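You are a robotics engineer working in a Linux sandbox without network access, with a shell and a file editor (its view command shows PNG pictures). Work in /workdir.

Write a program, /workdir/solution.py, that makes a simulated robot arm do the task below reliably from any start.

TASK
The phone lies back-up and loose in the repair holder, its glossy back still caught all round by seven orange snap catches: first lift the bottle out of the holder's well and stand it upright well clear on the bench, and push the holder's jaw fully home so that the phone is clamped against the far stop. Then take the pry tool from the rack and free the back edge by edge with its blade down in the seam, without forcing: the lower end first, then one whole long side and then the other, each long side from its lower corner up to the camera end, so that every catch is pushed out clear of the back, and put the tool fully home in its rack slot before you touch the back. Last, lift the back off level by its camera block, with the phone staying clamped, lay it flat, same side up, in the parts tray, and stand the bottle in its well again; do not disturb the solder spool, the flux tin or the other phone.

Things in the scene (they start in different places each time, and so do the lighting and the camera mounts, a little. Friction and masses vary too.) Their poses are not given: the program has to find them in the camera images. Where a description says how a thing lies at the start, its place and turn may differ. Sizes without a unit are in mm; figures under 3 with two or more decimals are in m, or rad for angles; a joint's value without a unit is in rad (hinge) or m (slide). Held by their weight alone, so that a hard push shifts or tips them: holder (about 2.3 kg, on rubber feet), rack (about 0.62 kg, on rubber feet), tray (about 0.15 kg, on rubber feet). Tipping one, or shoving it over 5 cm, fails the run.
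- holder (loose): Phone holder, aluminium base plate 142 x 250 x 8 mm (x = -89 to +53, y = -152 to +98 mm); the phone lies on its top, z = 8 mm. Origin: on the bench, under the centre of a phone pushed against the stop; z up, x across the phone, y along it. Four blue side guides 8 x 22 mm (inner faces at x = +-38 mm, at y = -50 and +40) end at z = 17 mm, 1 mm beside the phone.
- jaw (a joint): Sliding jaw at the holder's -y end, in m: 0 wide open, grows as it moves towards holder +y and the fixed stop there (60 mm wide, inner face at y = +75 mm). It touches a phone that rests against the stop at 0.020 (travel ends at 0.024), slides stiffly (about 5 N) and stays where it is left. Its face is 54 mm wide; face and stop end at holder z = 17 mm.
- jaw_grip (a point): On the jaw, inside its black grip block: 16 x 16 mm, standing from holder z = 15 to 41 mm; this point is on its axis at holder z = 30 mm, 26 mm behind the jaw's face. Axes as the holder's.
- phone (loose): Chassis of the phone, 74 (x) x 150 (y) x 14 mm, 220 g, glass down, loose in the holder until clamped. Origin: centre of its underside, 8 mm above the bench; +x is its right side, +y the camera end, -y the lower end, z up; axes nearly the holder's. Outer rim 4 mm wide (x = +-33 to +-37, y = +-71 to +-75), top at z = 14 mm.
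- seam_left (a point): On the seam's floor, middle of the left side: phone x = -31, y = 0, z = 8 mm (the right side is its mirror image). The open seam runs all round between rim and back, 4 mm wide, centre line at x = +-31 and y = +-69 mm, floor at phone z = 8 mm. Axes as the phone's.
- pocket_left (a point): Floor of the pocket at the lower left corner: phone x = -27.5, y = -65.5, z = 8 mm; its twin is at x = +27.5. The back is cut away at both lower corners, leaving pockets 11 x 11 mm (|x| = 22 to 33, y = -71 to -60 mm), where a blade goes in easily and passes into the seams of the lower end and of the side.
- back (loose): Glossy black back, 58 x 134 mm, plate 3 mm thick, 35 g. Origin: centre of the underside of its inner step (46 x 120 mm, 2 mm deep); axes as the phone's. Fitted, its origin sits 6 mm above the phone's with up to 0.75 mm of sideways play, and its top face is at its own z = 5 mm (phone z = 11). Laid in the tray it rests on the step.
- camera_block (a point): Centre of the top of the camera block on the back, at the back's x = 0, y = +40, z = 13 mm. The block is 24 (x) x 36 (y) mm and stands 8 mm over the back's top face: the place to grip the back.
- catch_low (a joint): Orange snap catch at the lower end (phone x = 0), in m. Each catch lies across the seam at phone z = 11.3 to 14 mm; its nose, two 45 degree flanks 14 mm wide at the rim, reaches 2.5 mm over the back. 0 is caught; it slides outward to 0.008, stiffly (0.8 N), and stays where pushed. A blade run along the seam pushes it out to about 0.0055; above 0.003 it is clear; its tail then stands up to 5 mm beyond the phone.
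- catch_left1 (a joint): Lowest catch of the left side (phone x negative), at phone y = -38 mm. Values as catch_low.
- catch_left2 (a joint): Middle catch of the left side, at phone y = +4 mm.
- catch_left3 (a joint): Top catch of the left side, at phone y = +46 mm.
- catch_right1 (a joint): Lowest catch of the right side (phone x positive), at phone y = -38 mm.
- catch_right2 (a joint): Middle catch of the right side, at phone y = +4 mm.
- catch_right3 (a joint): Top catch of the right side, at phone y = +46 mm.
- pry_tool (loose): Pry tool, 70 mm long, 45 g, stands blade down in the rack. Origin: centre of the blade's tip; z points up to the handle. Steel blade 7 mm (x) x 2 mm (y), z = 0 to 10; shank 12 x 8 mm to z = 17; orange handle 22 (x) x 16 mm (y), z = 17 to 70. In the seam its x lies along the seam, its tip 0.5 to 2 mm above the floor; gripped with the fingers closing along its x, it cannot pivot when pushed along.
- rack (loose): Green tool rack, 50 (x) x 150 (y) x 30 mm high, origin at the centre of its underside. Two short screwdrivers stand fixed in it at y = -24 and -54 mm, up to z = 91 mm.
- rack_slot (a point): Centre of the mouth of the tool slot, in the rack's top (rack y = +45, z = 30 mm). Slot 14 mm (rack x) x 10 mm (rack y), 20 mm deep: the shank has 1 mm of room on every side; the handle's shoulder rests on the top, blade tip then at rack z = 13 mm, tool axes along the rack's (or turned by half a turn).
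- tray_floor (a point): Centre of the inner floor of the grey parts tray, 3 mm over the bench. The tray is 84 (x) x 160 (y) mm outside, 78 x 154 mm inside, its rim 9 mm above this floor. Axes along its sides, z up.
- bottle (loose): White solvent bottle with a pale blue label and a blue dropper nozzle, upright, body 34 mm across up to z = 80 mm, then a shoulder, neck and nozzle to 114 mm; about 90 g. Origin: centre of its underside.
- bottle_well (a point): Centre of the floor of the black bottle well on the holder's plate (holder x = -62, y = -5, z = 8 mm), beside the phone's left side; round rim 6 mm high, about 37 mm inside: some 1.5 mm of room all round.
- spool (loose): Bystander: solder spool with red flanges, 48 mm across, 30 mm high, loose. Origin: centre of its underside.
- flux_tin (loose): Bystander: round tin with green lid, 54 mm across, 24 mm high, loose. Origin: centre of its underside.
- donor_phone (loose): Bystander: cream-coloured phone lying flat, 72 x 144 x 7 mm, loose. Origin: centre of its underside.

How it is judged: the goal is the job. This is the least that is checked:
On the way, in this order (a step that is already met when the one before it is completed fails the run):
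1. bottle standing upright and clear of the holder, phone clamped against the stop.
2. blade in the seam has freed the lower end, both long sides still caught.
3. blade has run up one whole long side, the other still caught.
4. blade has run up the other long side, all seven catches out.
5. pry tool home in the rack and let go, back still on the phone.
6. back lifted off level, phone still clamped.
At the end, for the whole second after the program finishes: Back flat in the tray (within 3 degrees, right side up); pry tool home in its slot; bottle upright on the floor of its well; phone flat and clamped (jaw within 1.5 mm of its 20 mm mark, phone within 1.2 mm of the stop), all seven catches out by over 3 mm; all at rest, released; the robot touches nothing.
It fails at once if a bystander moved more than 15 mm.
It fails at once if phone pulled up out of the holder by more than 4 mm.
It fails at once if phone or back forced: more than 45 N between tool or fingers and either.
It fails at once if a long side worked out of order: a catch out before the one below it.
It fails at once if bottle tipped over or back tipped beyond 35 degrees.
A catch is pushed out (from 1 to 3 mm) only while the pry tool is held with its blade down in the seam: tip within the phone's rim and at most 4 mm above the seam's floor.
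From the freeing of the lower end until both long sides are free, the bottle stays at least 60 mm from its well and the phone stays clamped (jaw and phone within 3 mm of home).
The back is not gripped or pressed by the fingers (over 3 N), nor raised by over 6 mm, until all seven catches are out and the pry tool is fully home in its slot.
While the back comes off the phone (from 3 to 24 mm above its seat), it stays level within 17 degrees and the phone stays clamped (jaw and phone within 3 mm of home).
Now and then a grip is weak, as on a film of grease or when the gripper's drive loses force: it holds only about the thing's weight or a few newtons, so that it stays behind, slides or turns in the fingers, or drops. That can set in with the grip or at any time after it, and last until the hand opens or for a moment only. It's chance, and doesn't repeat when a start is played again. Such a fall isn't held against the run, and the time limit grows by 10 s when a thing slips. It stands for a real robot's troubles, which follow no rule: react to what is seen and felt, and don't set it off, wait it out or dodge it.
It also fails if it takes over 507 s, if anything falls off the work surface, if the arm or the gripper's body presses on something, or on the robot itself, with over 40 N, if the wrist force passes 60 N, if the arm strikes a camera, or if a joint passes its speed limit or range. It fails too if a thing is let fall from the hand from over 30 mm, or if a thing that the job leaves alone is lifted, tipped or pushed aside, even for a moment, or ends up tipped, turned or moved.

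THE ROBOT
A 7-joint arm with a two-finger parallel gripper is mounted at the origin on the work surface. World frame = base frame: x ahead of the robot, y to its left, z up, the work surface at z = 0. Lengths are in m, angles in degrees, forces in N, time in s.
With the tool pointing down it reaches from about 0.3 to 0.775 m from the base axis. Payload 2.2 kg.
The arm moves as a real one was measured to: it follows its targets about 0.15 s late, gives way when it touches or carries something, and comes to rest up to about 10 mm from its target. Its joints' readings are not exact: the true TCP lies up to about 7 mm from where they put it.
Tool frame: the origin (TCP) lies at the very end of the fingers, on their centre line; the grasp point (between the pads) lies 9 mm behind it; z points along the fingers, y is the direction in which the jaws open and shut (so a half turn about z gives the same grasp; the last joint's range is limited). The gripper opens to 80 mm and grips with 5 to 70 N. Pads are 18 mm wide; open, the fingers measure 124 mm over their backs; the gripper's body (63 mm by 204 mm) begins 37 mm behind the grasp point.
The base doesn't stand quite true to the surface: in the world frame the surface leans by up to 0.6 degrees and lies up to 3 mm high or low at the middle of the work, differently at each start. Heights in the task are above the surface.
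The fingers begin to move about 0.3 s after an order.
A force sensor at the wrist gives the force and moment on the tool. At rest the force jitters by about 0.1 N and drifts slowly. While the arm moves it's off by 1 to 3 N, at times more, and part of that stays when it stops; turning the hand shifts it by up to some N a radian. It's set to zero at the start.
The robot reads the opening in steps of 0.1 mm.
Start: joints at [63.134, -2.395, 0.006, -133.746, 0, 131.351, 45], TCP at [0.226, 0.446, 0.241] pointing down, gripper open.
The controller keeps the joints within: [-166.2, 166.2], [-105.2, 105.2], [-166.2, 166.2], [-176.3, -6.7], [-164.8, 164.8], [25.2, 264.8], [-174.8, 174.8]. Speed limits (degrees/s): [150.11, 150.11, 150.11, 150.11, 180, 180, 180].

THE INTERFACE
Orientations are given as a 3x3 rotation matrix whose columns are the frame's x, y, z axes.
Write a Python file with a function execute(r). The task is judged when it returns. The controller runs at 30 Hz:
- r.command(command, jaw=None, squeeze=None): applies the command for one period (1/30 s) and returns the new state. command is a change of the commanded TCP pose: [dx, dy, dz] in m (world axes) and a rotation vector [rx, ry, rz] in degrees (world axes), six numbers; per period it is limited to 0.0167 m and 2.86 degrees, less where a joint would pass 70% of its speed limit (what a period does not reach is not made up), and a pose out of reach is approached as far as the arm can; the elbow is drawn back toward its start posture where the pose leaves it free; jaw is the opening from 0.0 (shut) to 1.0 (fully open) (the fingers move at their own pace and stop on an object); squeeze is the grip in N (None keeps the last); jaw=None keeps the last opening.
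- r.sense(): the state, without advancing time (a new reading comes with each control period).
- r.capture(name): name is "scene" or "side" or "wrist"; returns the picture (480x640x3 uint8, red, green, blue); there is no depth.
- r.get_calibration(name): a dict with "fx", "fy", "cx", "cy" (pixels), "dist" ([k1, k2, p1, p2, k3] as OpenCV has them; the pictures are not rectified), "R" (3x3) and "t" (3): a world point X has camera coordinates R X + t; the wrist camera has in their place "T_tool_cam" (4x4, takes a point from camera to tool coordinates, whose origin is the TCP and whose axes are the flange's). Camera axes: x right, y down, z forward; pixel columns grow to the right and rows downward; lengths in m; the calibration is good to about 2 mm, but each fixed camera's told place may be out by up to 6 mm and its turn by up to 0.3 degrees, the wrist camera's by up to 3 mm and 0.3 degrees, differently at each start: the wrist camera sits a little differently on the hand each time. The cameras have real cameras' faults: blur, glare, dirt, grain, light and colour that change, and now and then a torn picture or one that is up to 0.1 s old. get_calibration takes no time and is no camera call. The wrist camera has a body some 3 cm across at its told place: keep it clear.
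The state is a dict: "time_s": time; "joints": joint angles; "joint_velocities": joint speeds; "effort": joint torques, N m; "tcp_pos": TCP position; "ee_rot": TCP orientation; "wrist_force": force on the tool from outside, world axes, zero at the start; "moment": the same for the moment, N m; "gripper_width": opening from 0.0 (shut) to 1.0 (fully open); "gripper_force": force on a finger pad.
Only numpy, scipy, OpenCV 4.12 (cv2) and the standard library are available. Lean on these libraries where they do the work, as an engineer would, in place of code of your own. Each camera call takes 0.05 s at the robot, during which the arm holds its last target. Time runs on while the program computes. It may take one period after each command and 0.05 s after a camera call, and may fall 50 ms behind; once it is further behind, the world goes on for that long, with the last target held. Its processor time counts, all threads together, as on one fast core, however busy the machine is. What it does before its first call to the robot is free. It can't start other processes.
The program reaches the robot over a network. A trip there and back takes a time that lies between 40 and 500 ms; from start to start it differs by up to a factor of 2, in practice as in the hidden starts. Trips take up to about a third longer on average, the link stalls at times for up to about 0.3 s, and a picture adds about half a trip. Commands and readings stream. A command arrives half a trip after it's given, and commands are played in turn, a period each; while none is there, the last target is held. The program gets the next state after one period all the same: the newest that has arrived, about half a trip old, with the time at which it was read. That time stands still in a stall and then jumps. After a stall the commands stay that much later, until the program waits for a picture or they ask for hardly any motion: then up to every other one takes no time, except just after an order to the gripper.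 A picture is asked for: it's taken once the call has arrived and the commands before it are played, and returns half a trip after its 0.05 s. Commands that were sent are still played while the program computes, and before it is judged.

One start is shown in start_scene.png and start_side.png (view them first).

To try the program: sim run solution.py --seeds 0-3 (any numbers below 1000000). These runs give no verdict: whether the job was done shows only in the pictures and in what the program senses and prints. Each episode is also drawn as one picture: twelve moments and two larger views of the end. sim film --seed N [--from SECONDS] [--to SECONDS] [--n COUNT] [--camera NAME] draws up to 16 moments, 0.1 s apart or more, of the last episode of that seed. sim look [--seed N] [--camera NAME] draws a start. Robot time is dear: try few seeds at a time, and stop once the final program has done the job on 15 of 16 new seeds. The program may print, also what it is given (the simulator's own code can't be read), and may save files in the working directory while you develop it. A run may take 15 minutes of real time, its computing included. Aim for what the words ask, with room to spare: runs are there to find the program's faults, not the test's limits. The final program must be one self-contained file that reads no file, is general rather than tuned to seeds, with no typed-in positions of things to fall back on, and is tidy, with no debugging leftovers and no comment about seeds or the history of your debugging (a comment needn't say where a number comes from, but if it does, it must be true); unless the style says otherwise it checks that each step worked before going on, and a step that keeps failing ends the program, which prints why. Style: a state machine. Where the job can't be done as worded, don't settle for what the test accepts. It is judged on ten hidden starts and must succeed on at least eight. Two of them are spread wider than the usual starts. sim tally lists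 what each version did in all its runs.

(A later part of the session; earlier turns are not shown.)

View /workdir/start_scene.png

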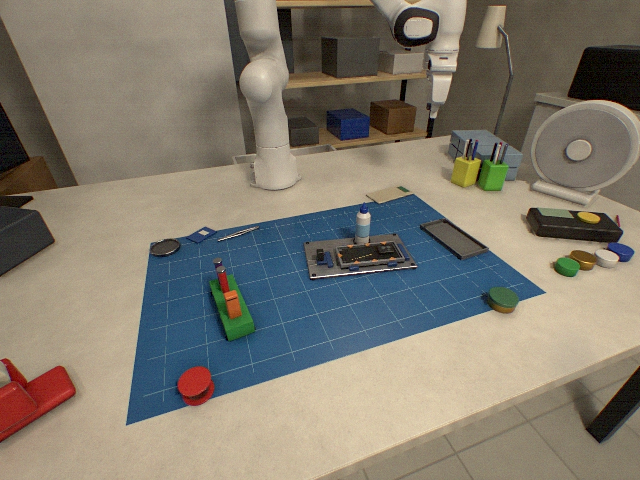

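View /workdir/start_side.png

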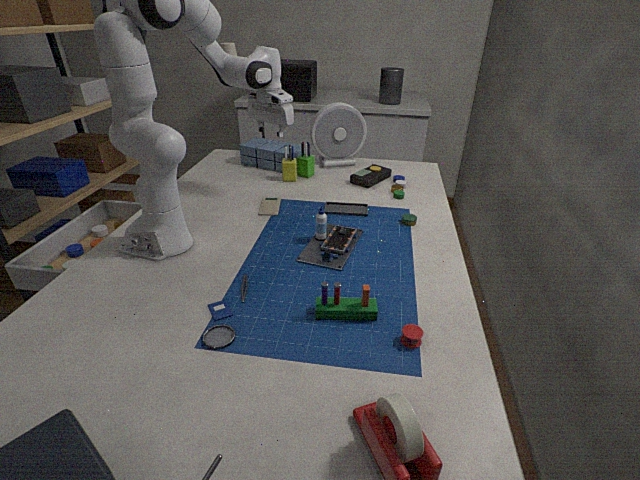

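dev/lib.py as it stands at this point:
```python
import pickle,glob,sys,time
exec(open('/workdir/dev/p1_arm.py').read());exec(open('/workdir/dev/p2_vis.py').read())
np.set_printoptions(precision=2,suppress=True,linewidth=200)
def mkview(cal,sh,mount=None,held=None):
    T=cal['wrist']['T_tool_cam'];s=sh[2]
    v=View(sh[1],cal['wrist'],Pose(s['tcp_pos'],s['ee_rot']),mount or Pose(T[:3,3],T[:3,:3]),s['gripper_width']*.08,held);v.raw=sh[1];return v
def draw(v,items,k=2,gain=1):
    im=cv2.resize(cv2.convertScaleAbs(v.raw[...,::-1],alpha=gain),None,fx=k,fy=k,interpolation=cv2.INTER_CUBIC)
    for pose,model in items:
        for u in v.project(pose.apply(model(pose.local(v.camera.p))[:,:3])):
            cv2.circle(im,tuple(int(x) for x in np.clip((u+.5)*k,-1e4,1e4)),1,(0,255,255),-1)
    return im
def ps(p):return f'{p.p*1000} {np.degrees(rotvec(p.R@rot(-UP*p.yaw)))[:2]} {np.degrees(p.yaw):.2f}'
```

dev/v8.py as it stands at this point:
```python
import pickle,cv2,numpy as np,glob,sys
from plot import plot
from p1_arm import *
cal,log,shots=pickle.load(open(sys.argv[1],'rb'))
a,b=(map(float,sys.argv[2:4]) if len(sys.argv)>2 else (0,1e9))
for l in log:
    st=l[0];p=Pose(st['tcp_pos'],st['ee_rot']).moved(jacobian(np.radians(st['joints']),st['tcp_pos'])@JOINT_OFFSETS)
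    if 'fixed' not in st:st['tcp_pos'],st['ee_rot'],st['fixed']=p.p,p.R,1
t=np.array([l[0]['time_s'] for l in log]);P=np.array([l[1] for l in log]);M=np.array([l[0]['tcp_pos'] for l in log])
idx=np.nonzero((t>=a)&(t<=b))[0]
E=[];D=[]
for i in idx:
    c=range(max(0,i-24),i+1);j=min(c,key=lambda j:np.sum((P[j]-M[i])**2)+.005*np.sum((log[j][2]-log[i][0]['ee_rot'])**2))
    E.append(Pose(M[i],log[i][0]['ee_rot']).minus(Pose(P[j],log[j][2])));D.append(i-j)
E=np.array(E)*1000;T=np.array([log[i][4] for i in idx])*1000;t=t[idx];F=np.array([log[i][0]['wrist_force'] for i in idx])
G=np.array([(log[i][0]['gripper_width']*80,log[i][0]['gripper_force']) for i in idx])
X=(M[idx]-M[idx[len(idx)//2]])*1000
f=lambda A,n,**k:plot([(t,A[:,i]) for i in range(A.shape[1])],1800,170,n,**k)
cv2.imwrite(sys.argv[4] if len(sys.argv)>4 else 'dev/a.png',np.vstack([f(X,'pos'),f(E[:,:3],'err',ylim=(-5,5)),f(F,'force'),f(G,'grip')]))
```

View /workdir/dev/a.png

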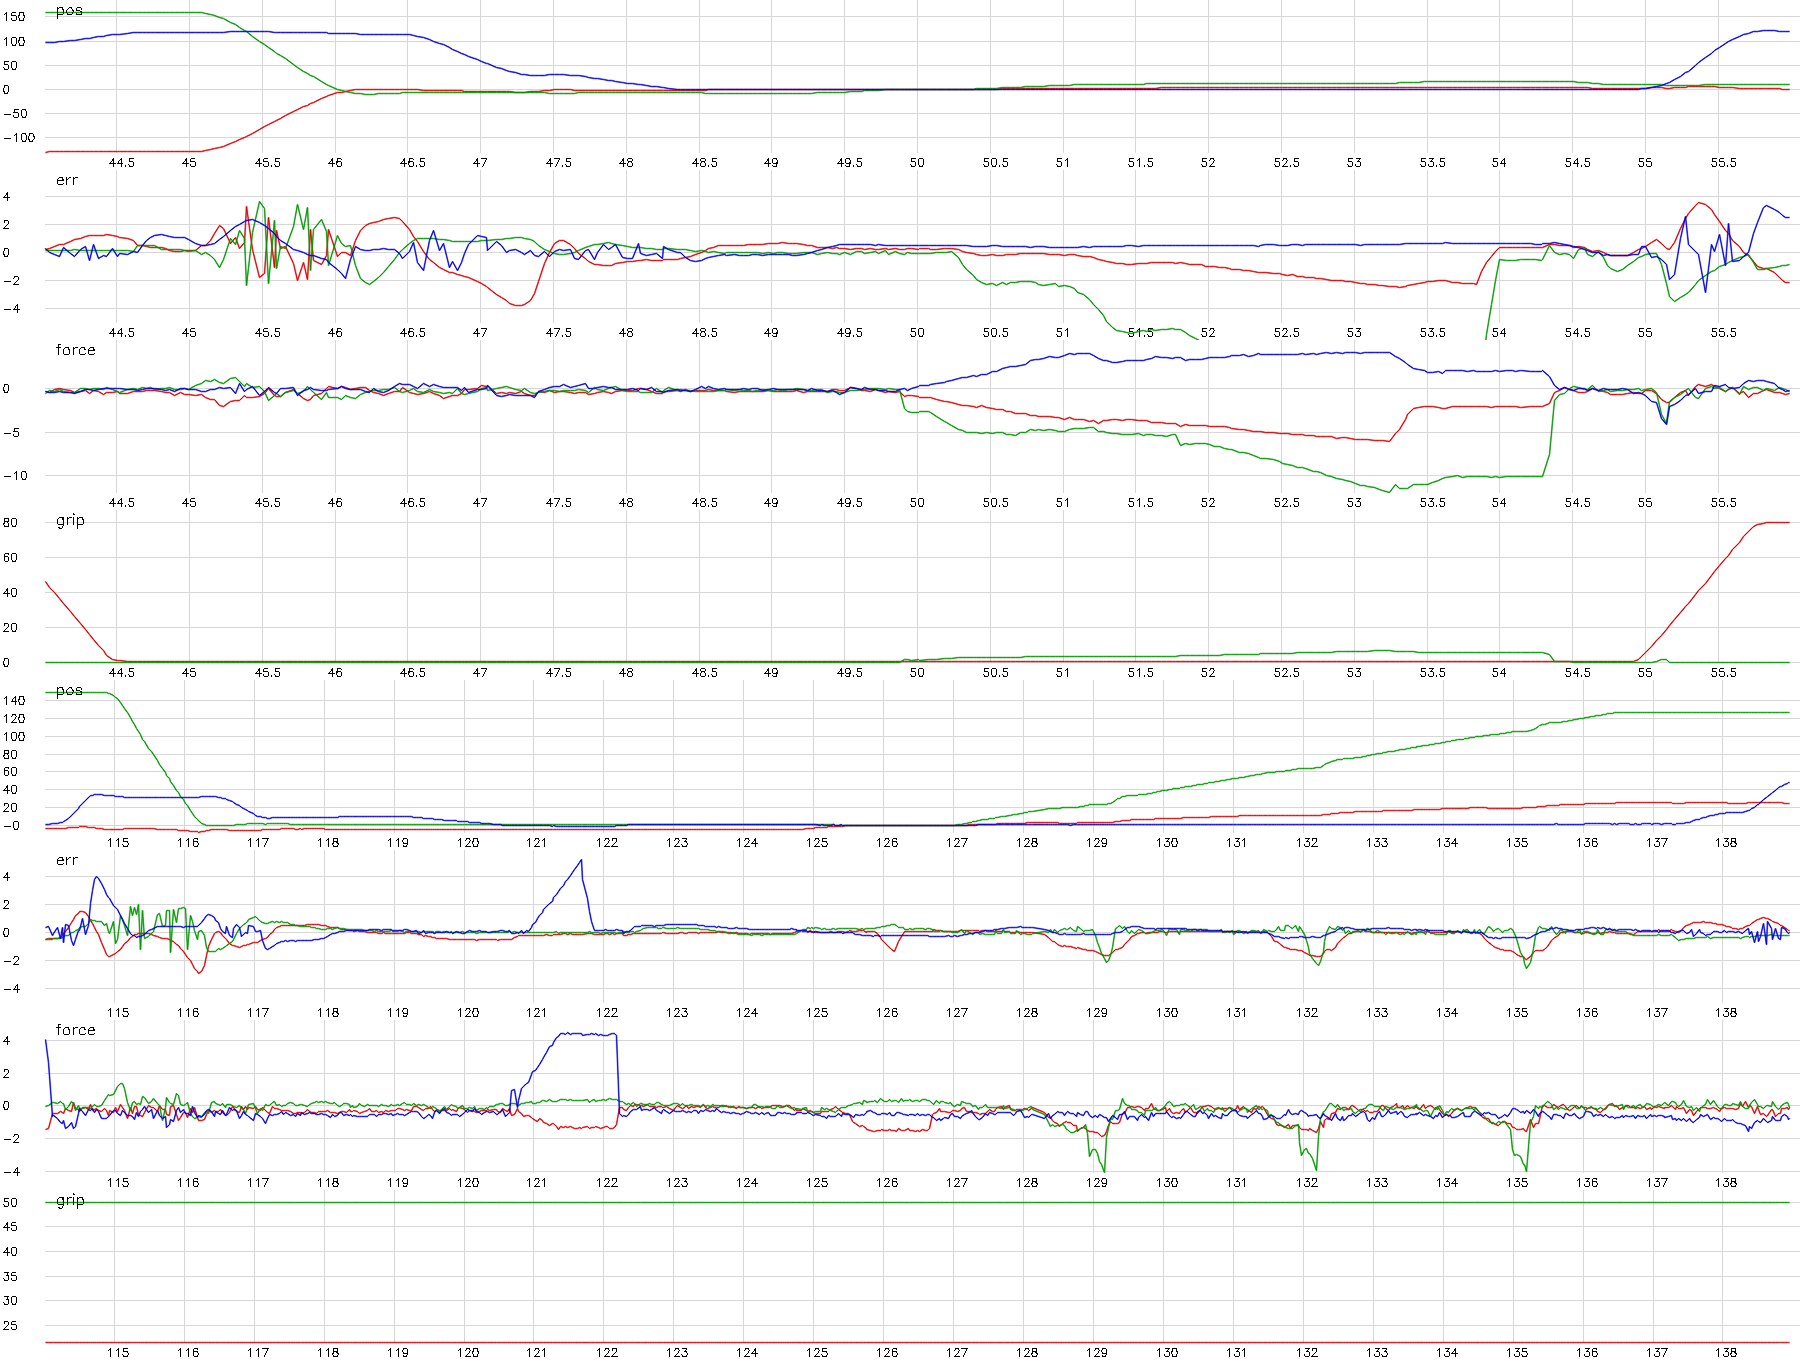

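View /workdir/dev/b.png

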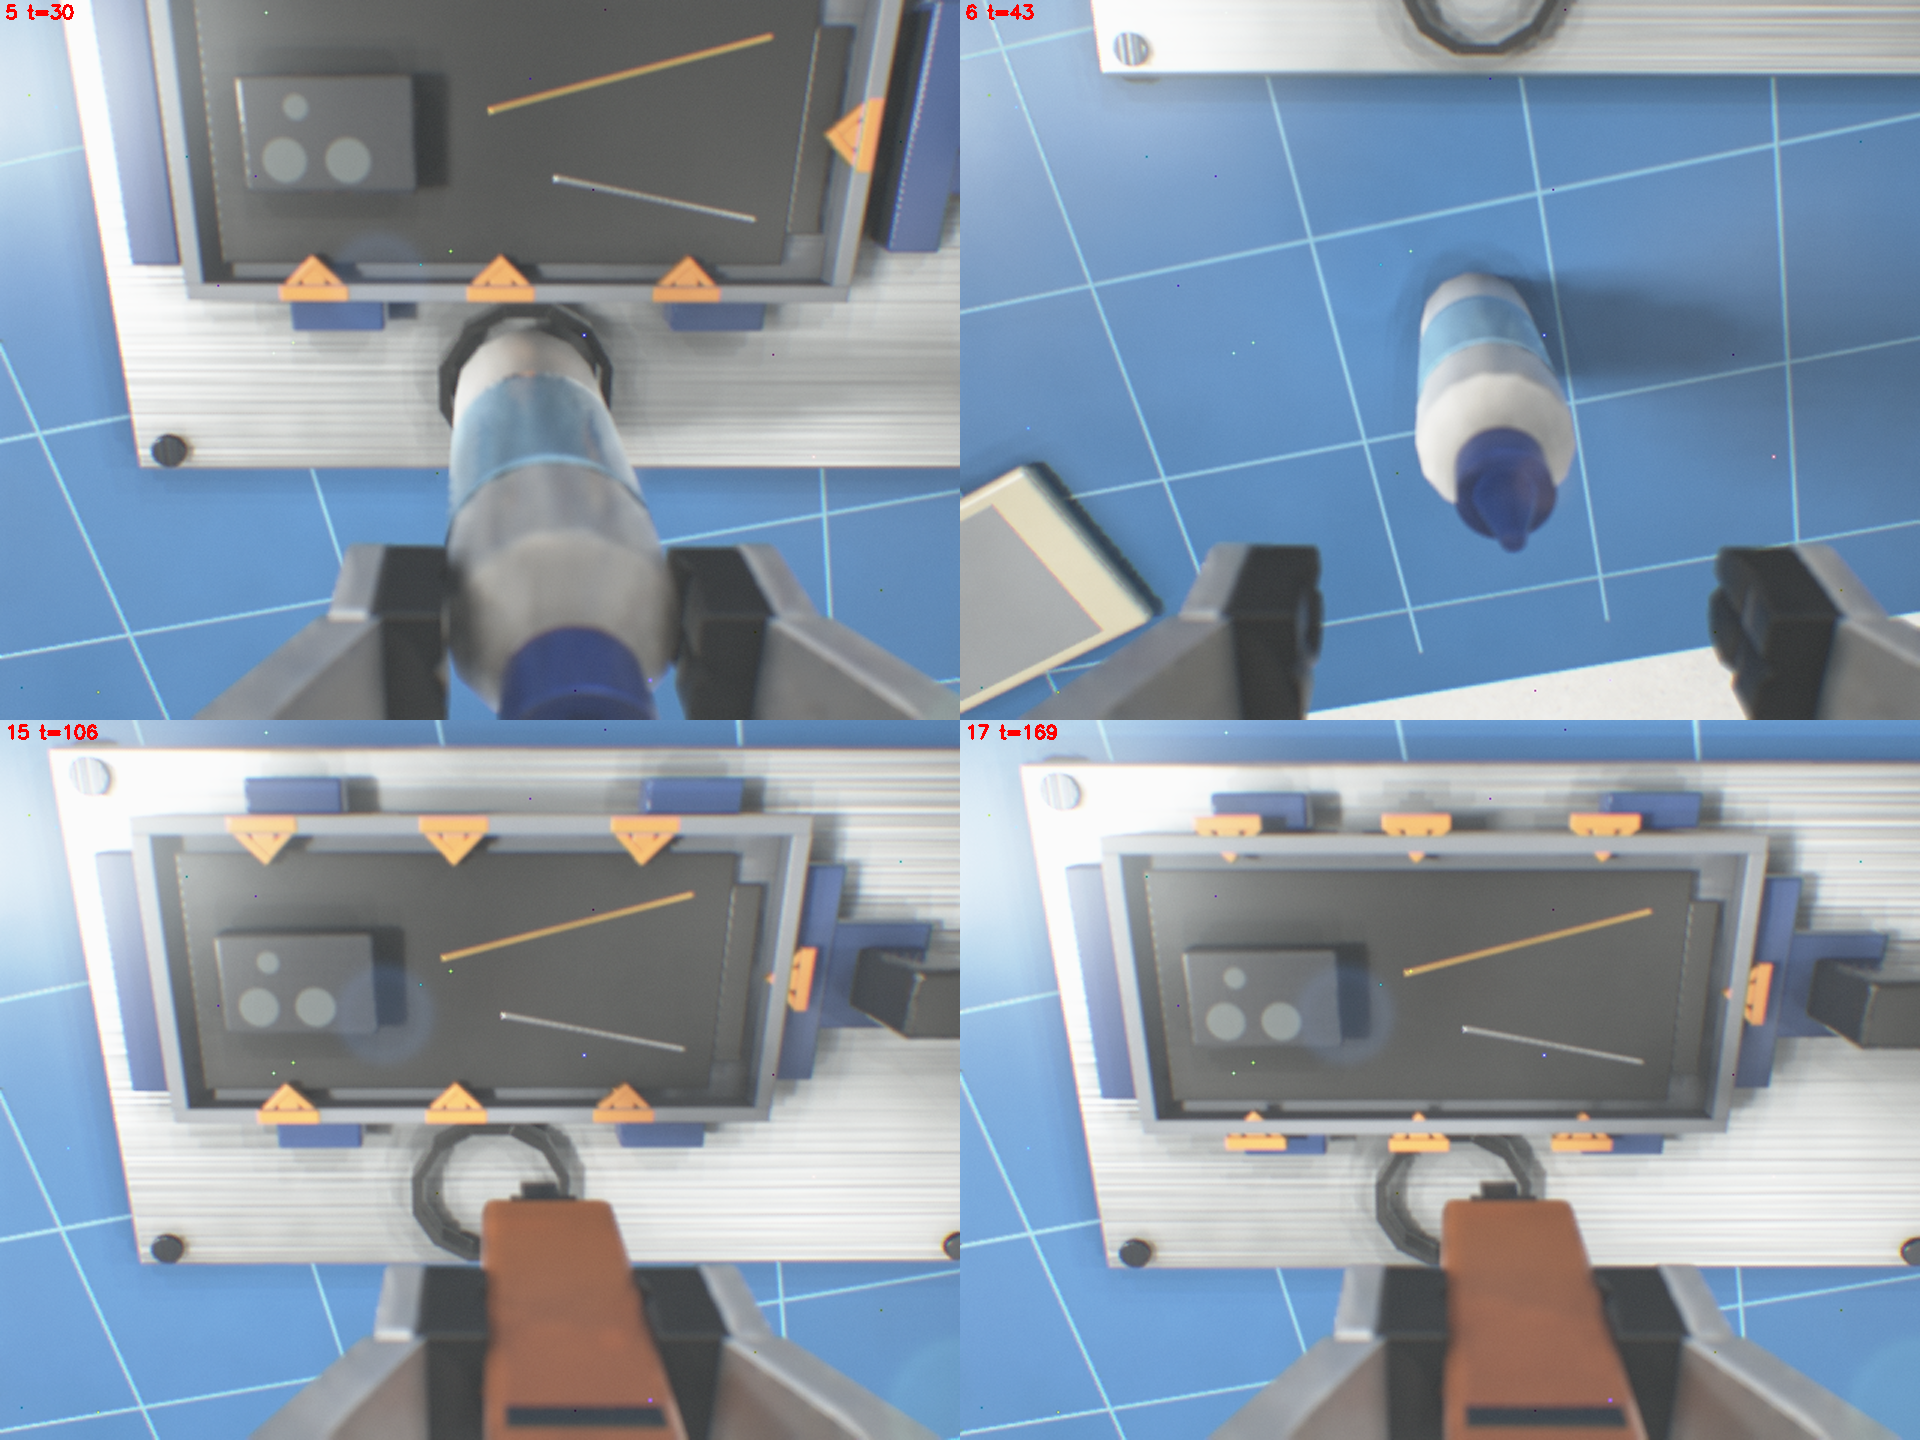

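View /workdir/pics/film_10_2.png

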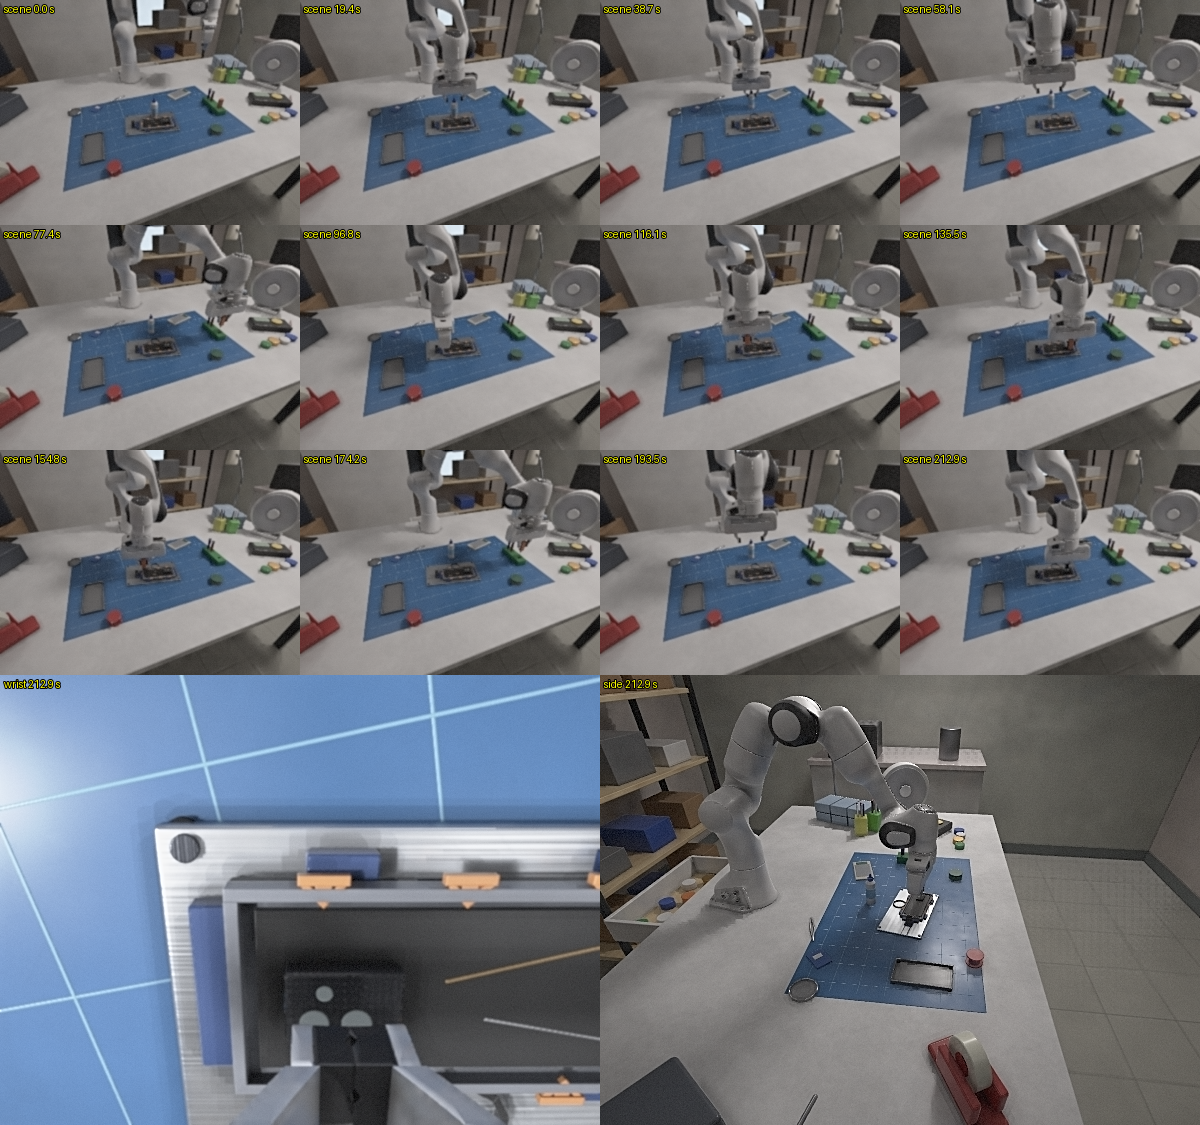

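```bash
cd /workdir; cat > dev/t9.py <<'E'
from lib import *
cal,log,shots=pickle.load(open('dev/d/r1_311b.pkl','rb'));F=pickle.load(open('dev/d/fitsr1_311b.pkl','rb'))
def view(i):
    v=mkview(cal,shots[i]);s=shots[i][2];v.hand=v.hand.moved(jacobian(np.radians(s['joints']),s['tcp_pos'])@JOINT_OFFSETS)
    f=F[0];v.mount=Pose(f[5],f[6]).inverse()@v.mount;return v
out=[]
ph=[Pose(f[5],f[6]) for f in F if f[0]=='phone' and f[1]==17][0];v=view(17)
for z in (11,19):
    Y,X=np.meshgrid(np.arange(80,-80,-.125),np.arange(40,-40,-.125))
    im=v.colours(v.project(ph.apply(np.dstack([X,Y,X*0+z])*MM)))[0][...,::-1].astype(np.uint8).copy()
    for k in range(0,1280,80):cv2.line(im,(k,0),(k,640),(0,120,0));cv2.putText(im,str(80-k//8),(k,12),0,.45,(0,0,255))
    for k in range(0,640,80):cv2.line(im,(0,k),(1280,k),(0,120,0));cv2.putText(im,str(40-k//8),(0,k+12),0,.45,(0,0,255))
    out.append(im)
b=[Pose(f[5],f[6]) for f in F if f[0]=='bottle' and f[1]==6][0];v=view(6)
im=draw(v,[(b,lambda e:np.vstack([arc(r,z,np.linspace(0,6.3,40),ANY) for r,z in((17,0),(17,80),(9.5,88),(9.5,100),(2.5,114))]))],4)[600:1560,1100:1820]
cv2.imwrite('dev/a.png',np.hstack([np.vstack(out),np.vstack([im,np.zeros((320,720,3),np.uint8)])]))
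E
python3 dev/t9.py
```

View /workdir/dev/a.png

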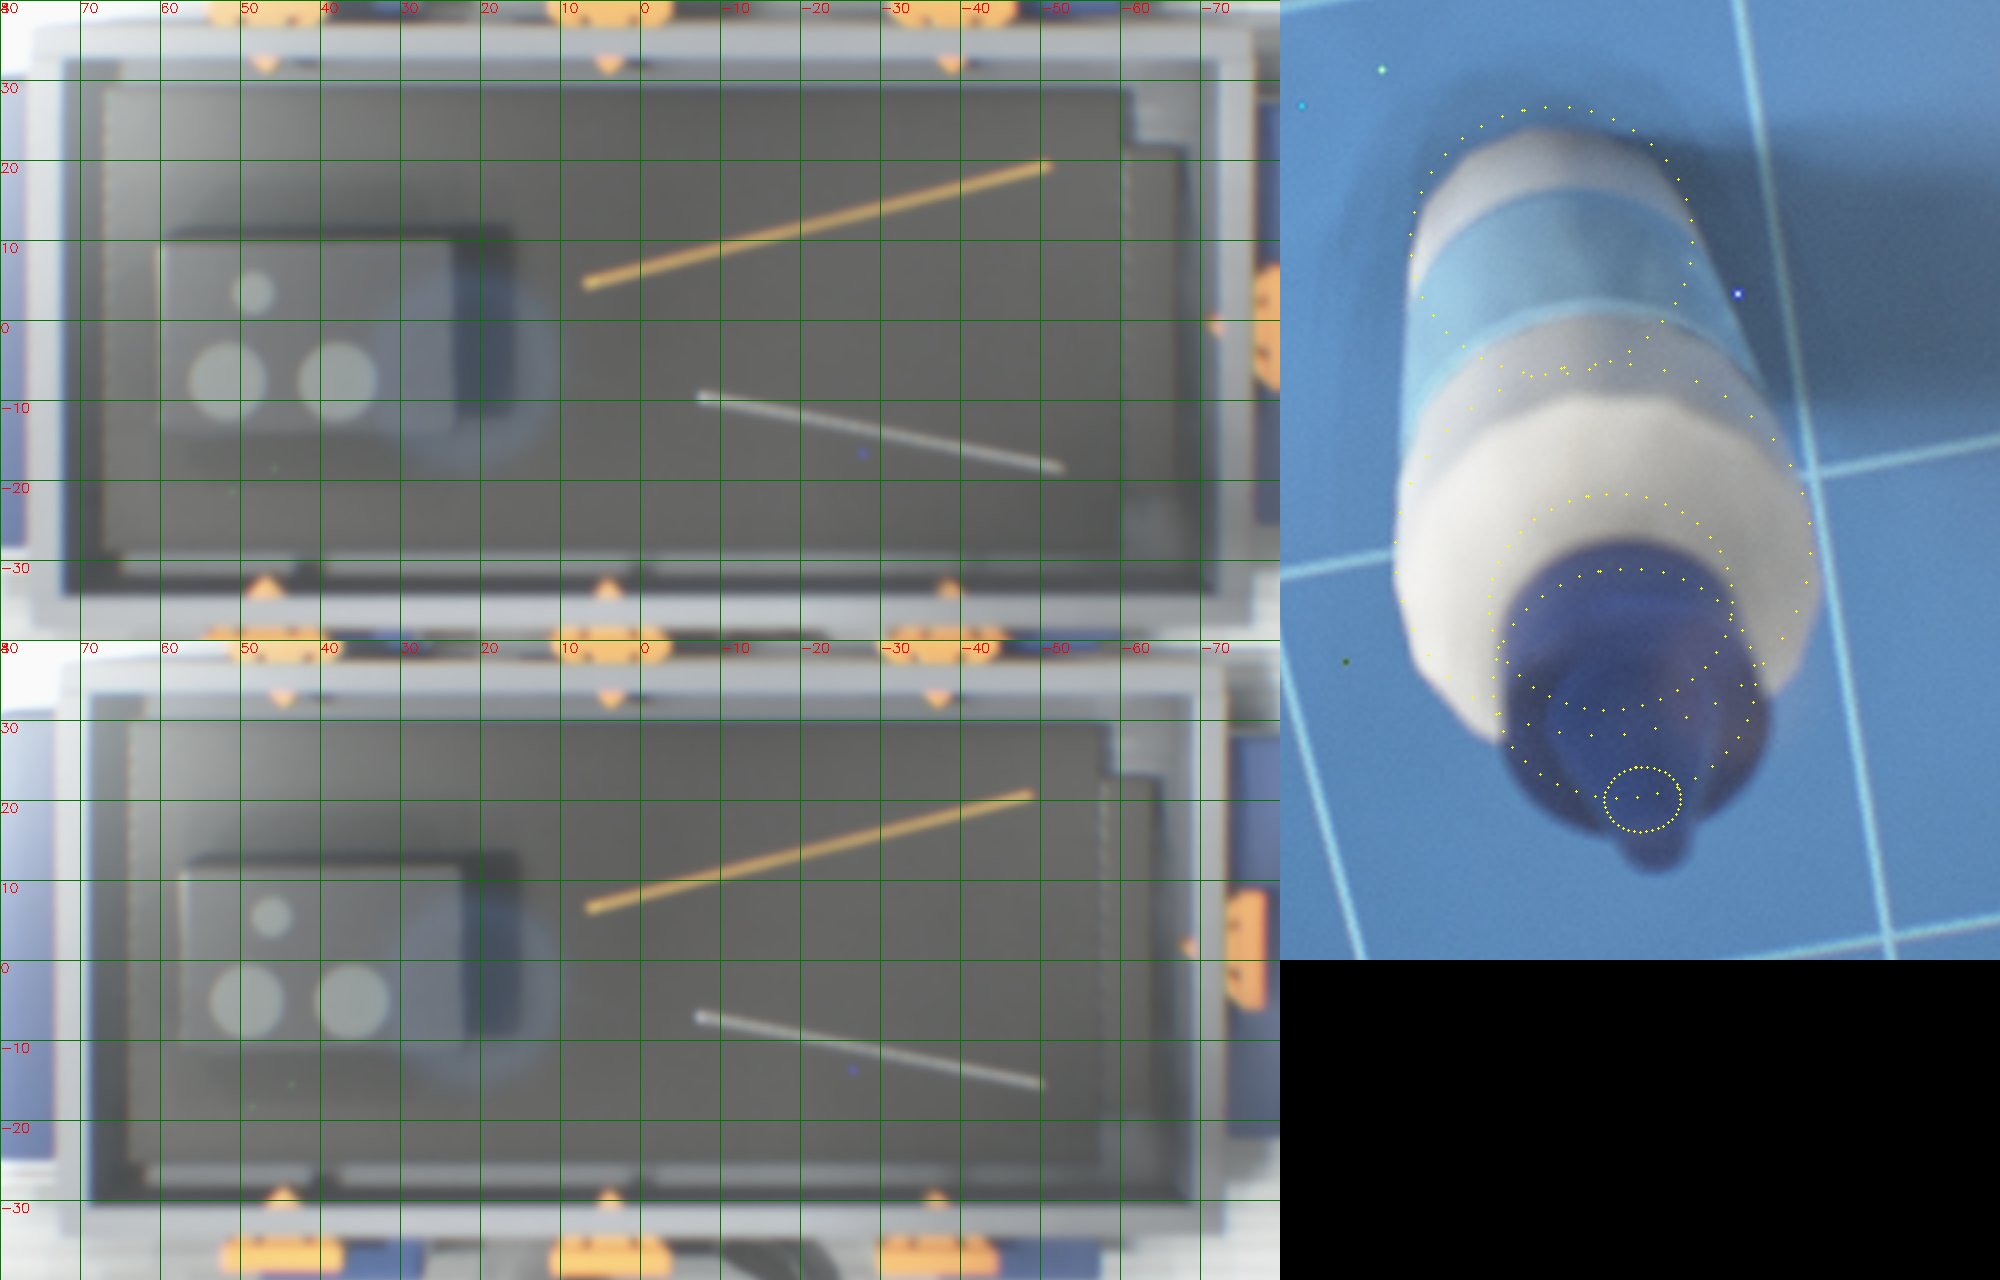

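```bash
cd /workdir; python3 dev/v8.py dev/d/r1_311b.pkl 19 43; python3 - <<'E'
import sys;sys.path.insert(0,'dev')
from lib import *
cal,log,shots=pickle.load(open('dev/d/r1_311b.pkl','rb'))
for l in log[::12]:
    s=l[0]
    if 21<s['time_s']<43:print(round(s['time_s'],1),(s['tcp_pos']+(jacobian(np.radians(s['joints']),s['tcp_pos'])@JOINT_OFFSETS)[:3])*1000,l[1]*1000,s['wrist_force'],round(s['gripper_width']*80,1),round(s['gripper_force'],1))
E
```

```text
21.4 [503.35   6.09 101.11] [503.87   6.28  87.22] [-0.18 -0.03 -0.07] 60.1 0.0
21.8 [503.25   6.07  92.37] [503.86   6.28  78.72] [-0.31 -0.39  0.19] 60.1 0.0
22.2 [503.64   6.03  82.71] [503.88   6.28  78.19] [-0.38 -0.24  0.53] 60.1 0.0
22.6 [504.04   6.1   77.52] [503.9    6.28  78.16] [-0.26 -0.59  0.13] 60.1 0.0
23.0 [504.26   6.1   77.59] [503.92   6.28  78.15] [-0.27 -0.47  0.2 ] 60.1 0.0
23.4 [504.37   6.09  78.56] [503.93   6.28  78.19] [-0.36 -0.14  0.27] 60.1 0.0
23.8 [504.1    6.04  78.78] [503.91   6.28  78.22] [-0.42 -0.36  0.27] 60.1 0.0
24.2 [504.03   6.12  78.76] [503.91   6.28  78.23] [-0.29 -0.19  0.4 ] 60.1 0.0
24.6 [503.85   6.06  78.37] [503.9    6.28  78.2 ] [-0.23 -0.35  0.36] 60.1 0.0
25.0 [503.79   6.07  78.25] [503.9    6.29  78.19] [-0.28 -0.43  0.38] 60.1 0.0
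25.4 [503.79   6.1   78.25] [503.9    6.29  78.19] [-0.3  -0.37  0.2 ] 60.1 0.0
25.8 [503.76   6.06  78.25] [503.9    6.29  78.19] [-0.38 -0.43  0.22] 34.4 0.0
26.2 [503.78   6.09  78.23] [503.9    6.29  78.19] [-0.23 -0.39  0.3 ] 32.8 21.1
26.6 [503.77   6.11  78.24] [503.9    6.29  78.19] [-0.13 -0.36  0.31] 32.8 21.1
27.0 [503.77   6.1   78.24] [503.9    6.29  78.19] [-0.25 -0.45  0.27] 32.8 21.1
28.0 [503.78   6.13  78.24] [503.89   6.28  79.81] [-0.3  -0.49  0.28] 32.8 21.1
28.4 [503.8    6.12  78.27] [503.9    6.29  87.21] [-0.34 -0.4  -0.06] 32.8 21.1
28.8 [503.88   6.18  84.37] [503.9    6.29  88.18] [-0.06 -0.24 -0.96] 32.8 21.1
29.2 [503.83   6.43  87.77] [503.9    6.29  88.19] [-0.34 -0.37 -1.01] 32.8 21.1
29.6 [503.81   6.7   87.76] [503.9    6.29  88.19] [-0.48 -0.36 -1.19] 32.8 21.1
30.7 [503.82   6.69  87.75] [499.65   7.23  88.14] [-0.53 -0.28 -1.14] 32.8 21.1
31.1 [502.14   6.94  86.88] [486.27  10.07  88.05] [ 0.11 -0.25 -1.38] 32.8 21.1
31.5 [488.68   9.7   87.08] [472.63  12.98  87.94] [-0.21 -0.26 -1.13] 32.8 21.1
31.9 [475.45  12.28  87.54] [458.98  15.87  87.93] [-0.05 -0.02 -1.31] 32.8 21.1
32.3 [461.51  15.12  88.01] [452.8   17.18  85.77] [-0.03 -0.24 -1.26] 32.8 21.1
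32.7 [451.55  17.38  88.23] [452.37  17.27  76.79] [-0.25 -0.12 -0.89] 32.8 21.1
33.1 [452.13  17.26  77.33] [437.35  20.1   76.52] [-0.48 -0.35 -1.2 ] 32.8 21.1
33.5 [444.63  18.4   75.85] [418.08  23.72  76.46] [ 0.12 -0.21 -0.78] 32.8 21.1
33.9 [423.89  21.96  76.77] [406.29  25.95  76.49] [-0.65 -0.29 -1.16] 32.8 21.1
34.3 [406.02  25.25  77.21] [405.99  25.95  76.52] [-0.22 -0.16 -1.24] 32.8 21.1
34.7 [404.95  26.65  77.51] [405.96  26.01  76.55] [-0.24 -0.08 -1.16] 32.8 21.1
35.1 [405.52  27.09  76.15] [405.94  26.06  76.47] [-0.41 -0.27 -1.25] 32.8 21.1
35.5 [406.51  26.54  75.72] [406.02  26.03  76.45] [-0.35 -0.25 -1.33] 32.8 21.1
35.9 [406.92  26.51  75.87] [406.05  26.04  76.44] [-0.01 -0.11 -1.21] 32.8 21.1
36.3 [406.55  26.27  76.77] [406.05  26.02  76.5 ] [-0.41  0.03 -1.32] 32.8 21.1
36.7 [406.17  26.09  77.01] [406.01  26.01  76.52] [-0.29 -0.28 -1.1 ] 32.8 21.1
37.1 [405.97  25.95  76.9 ] [406.    26.    75.25] [-0.14 -0.02 -1.12] 32.8 21.1
37.5 [405.65  25.84  75.86] [406.    26.    72.07] [-0.28 -0.   -1.04] 32.8 21.1
37.9 [405.76  25.74  72.34] [406.    26.    68.86] [-0.06 -0.31 -0.86] 32.8 21.1
38.3 [406.23  25.62  69.95] [406.    26.    65.64] [-0.76 -0.34  0.87] 32.8 21.1
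38.7 [406.53  25.78  68.7 ] [406.    26.    65.11] [-0.67 -0.31  2.17] 32.9 21.1
39.1 [406.81  25.77  67.37] [406.    26.    65.11] [-0.31 -0.08  2.03] 32.9 21.1
39.5 [406.83  25.72  67.37] [406.    26.    67.33] [-0.39 -0.2   1.94] 32.9 21.1
39.9 [405.8   25.69  67.79] [406.    26.    67.37] [-0.28 -0.07 -0.09] 34.1 0.0
40.3 [406.23  25.73  68.48] [406.    26.    67.37] [-0.45 -0.4   0.03] 59.8 0.0
40.7 [406.22  25.7   68.47] [406.    26.    67.38] [-0.35 -0.23 -0.05] 60.1 0.0
41.1 [406.23  25.75  68.47] [406.01  25.98  84.62] [-0.35 -0.27 -0.04] 60.1 0.0
41.5 [406.92  25.88  76.5 ] [406.    26.   115.14] [-0.2  -0.23 -1.06] 60.1 0.0
41.9 [407.01  25.89 111.84] [406.   26.  122.3] [-0.77 -0.3  -0.64] 60.1 0.0
42.3 [405.56  25.98 126.03] [406.    26.   122.37] [-0.31 -0.41 -0.1 ] 60.1 0.0
```

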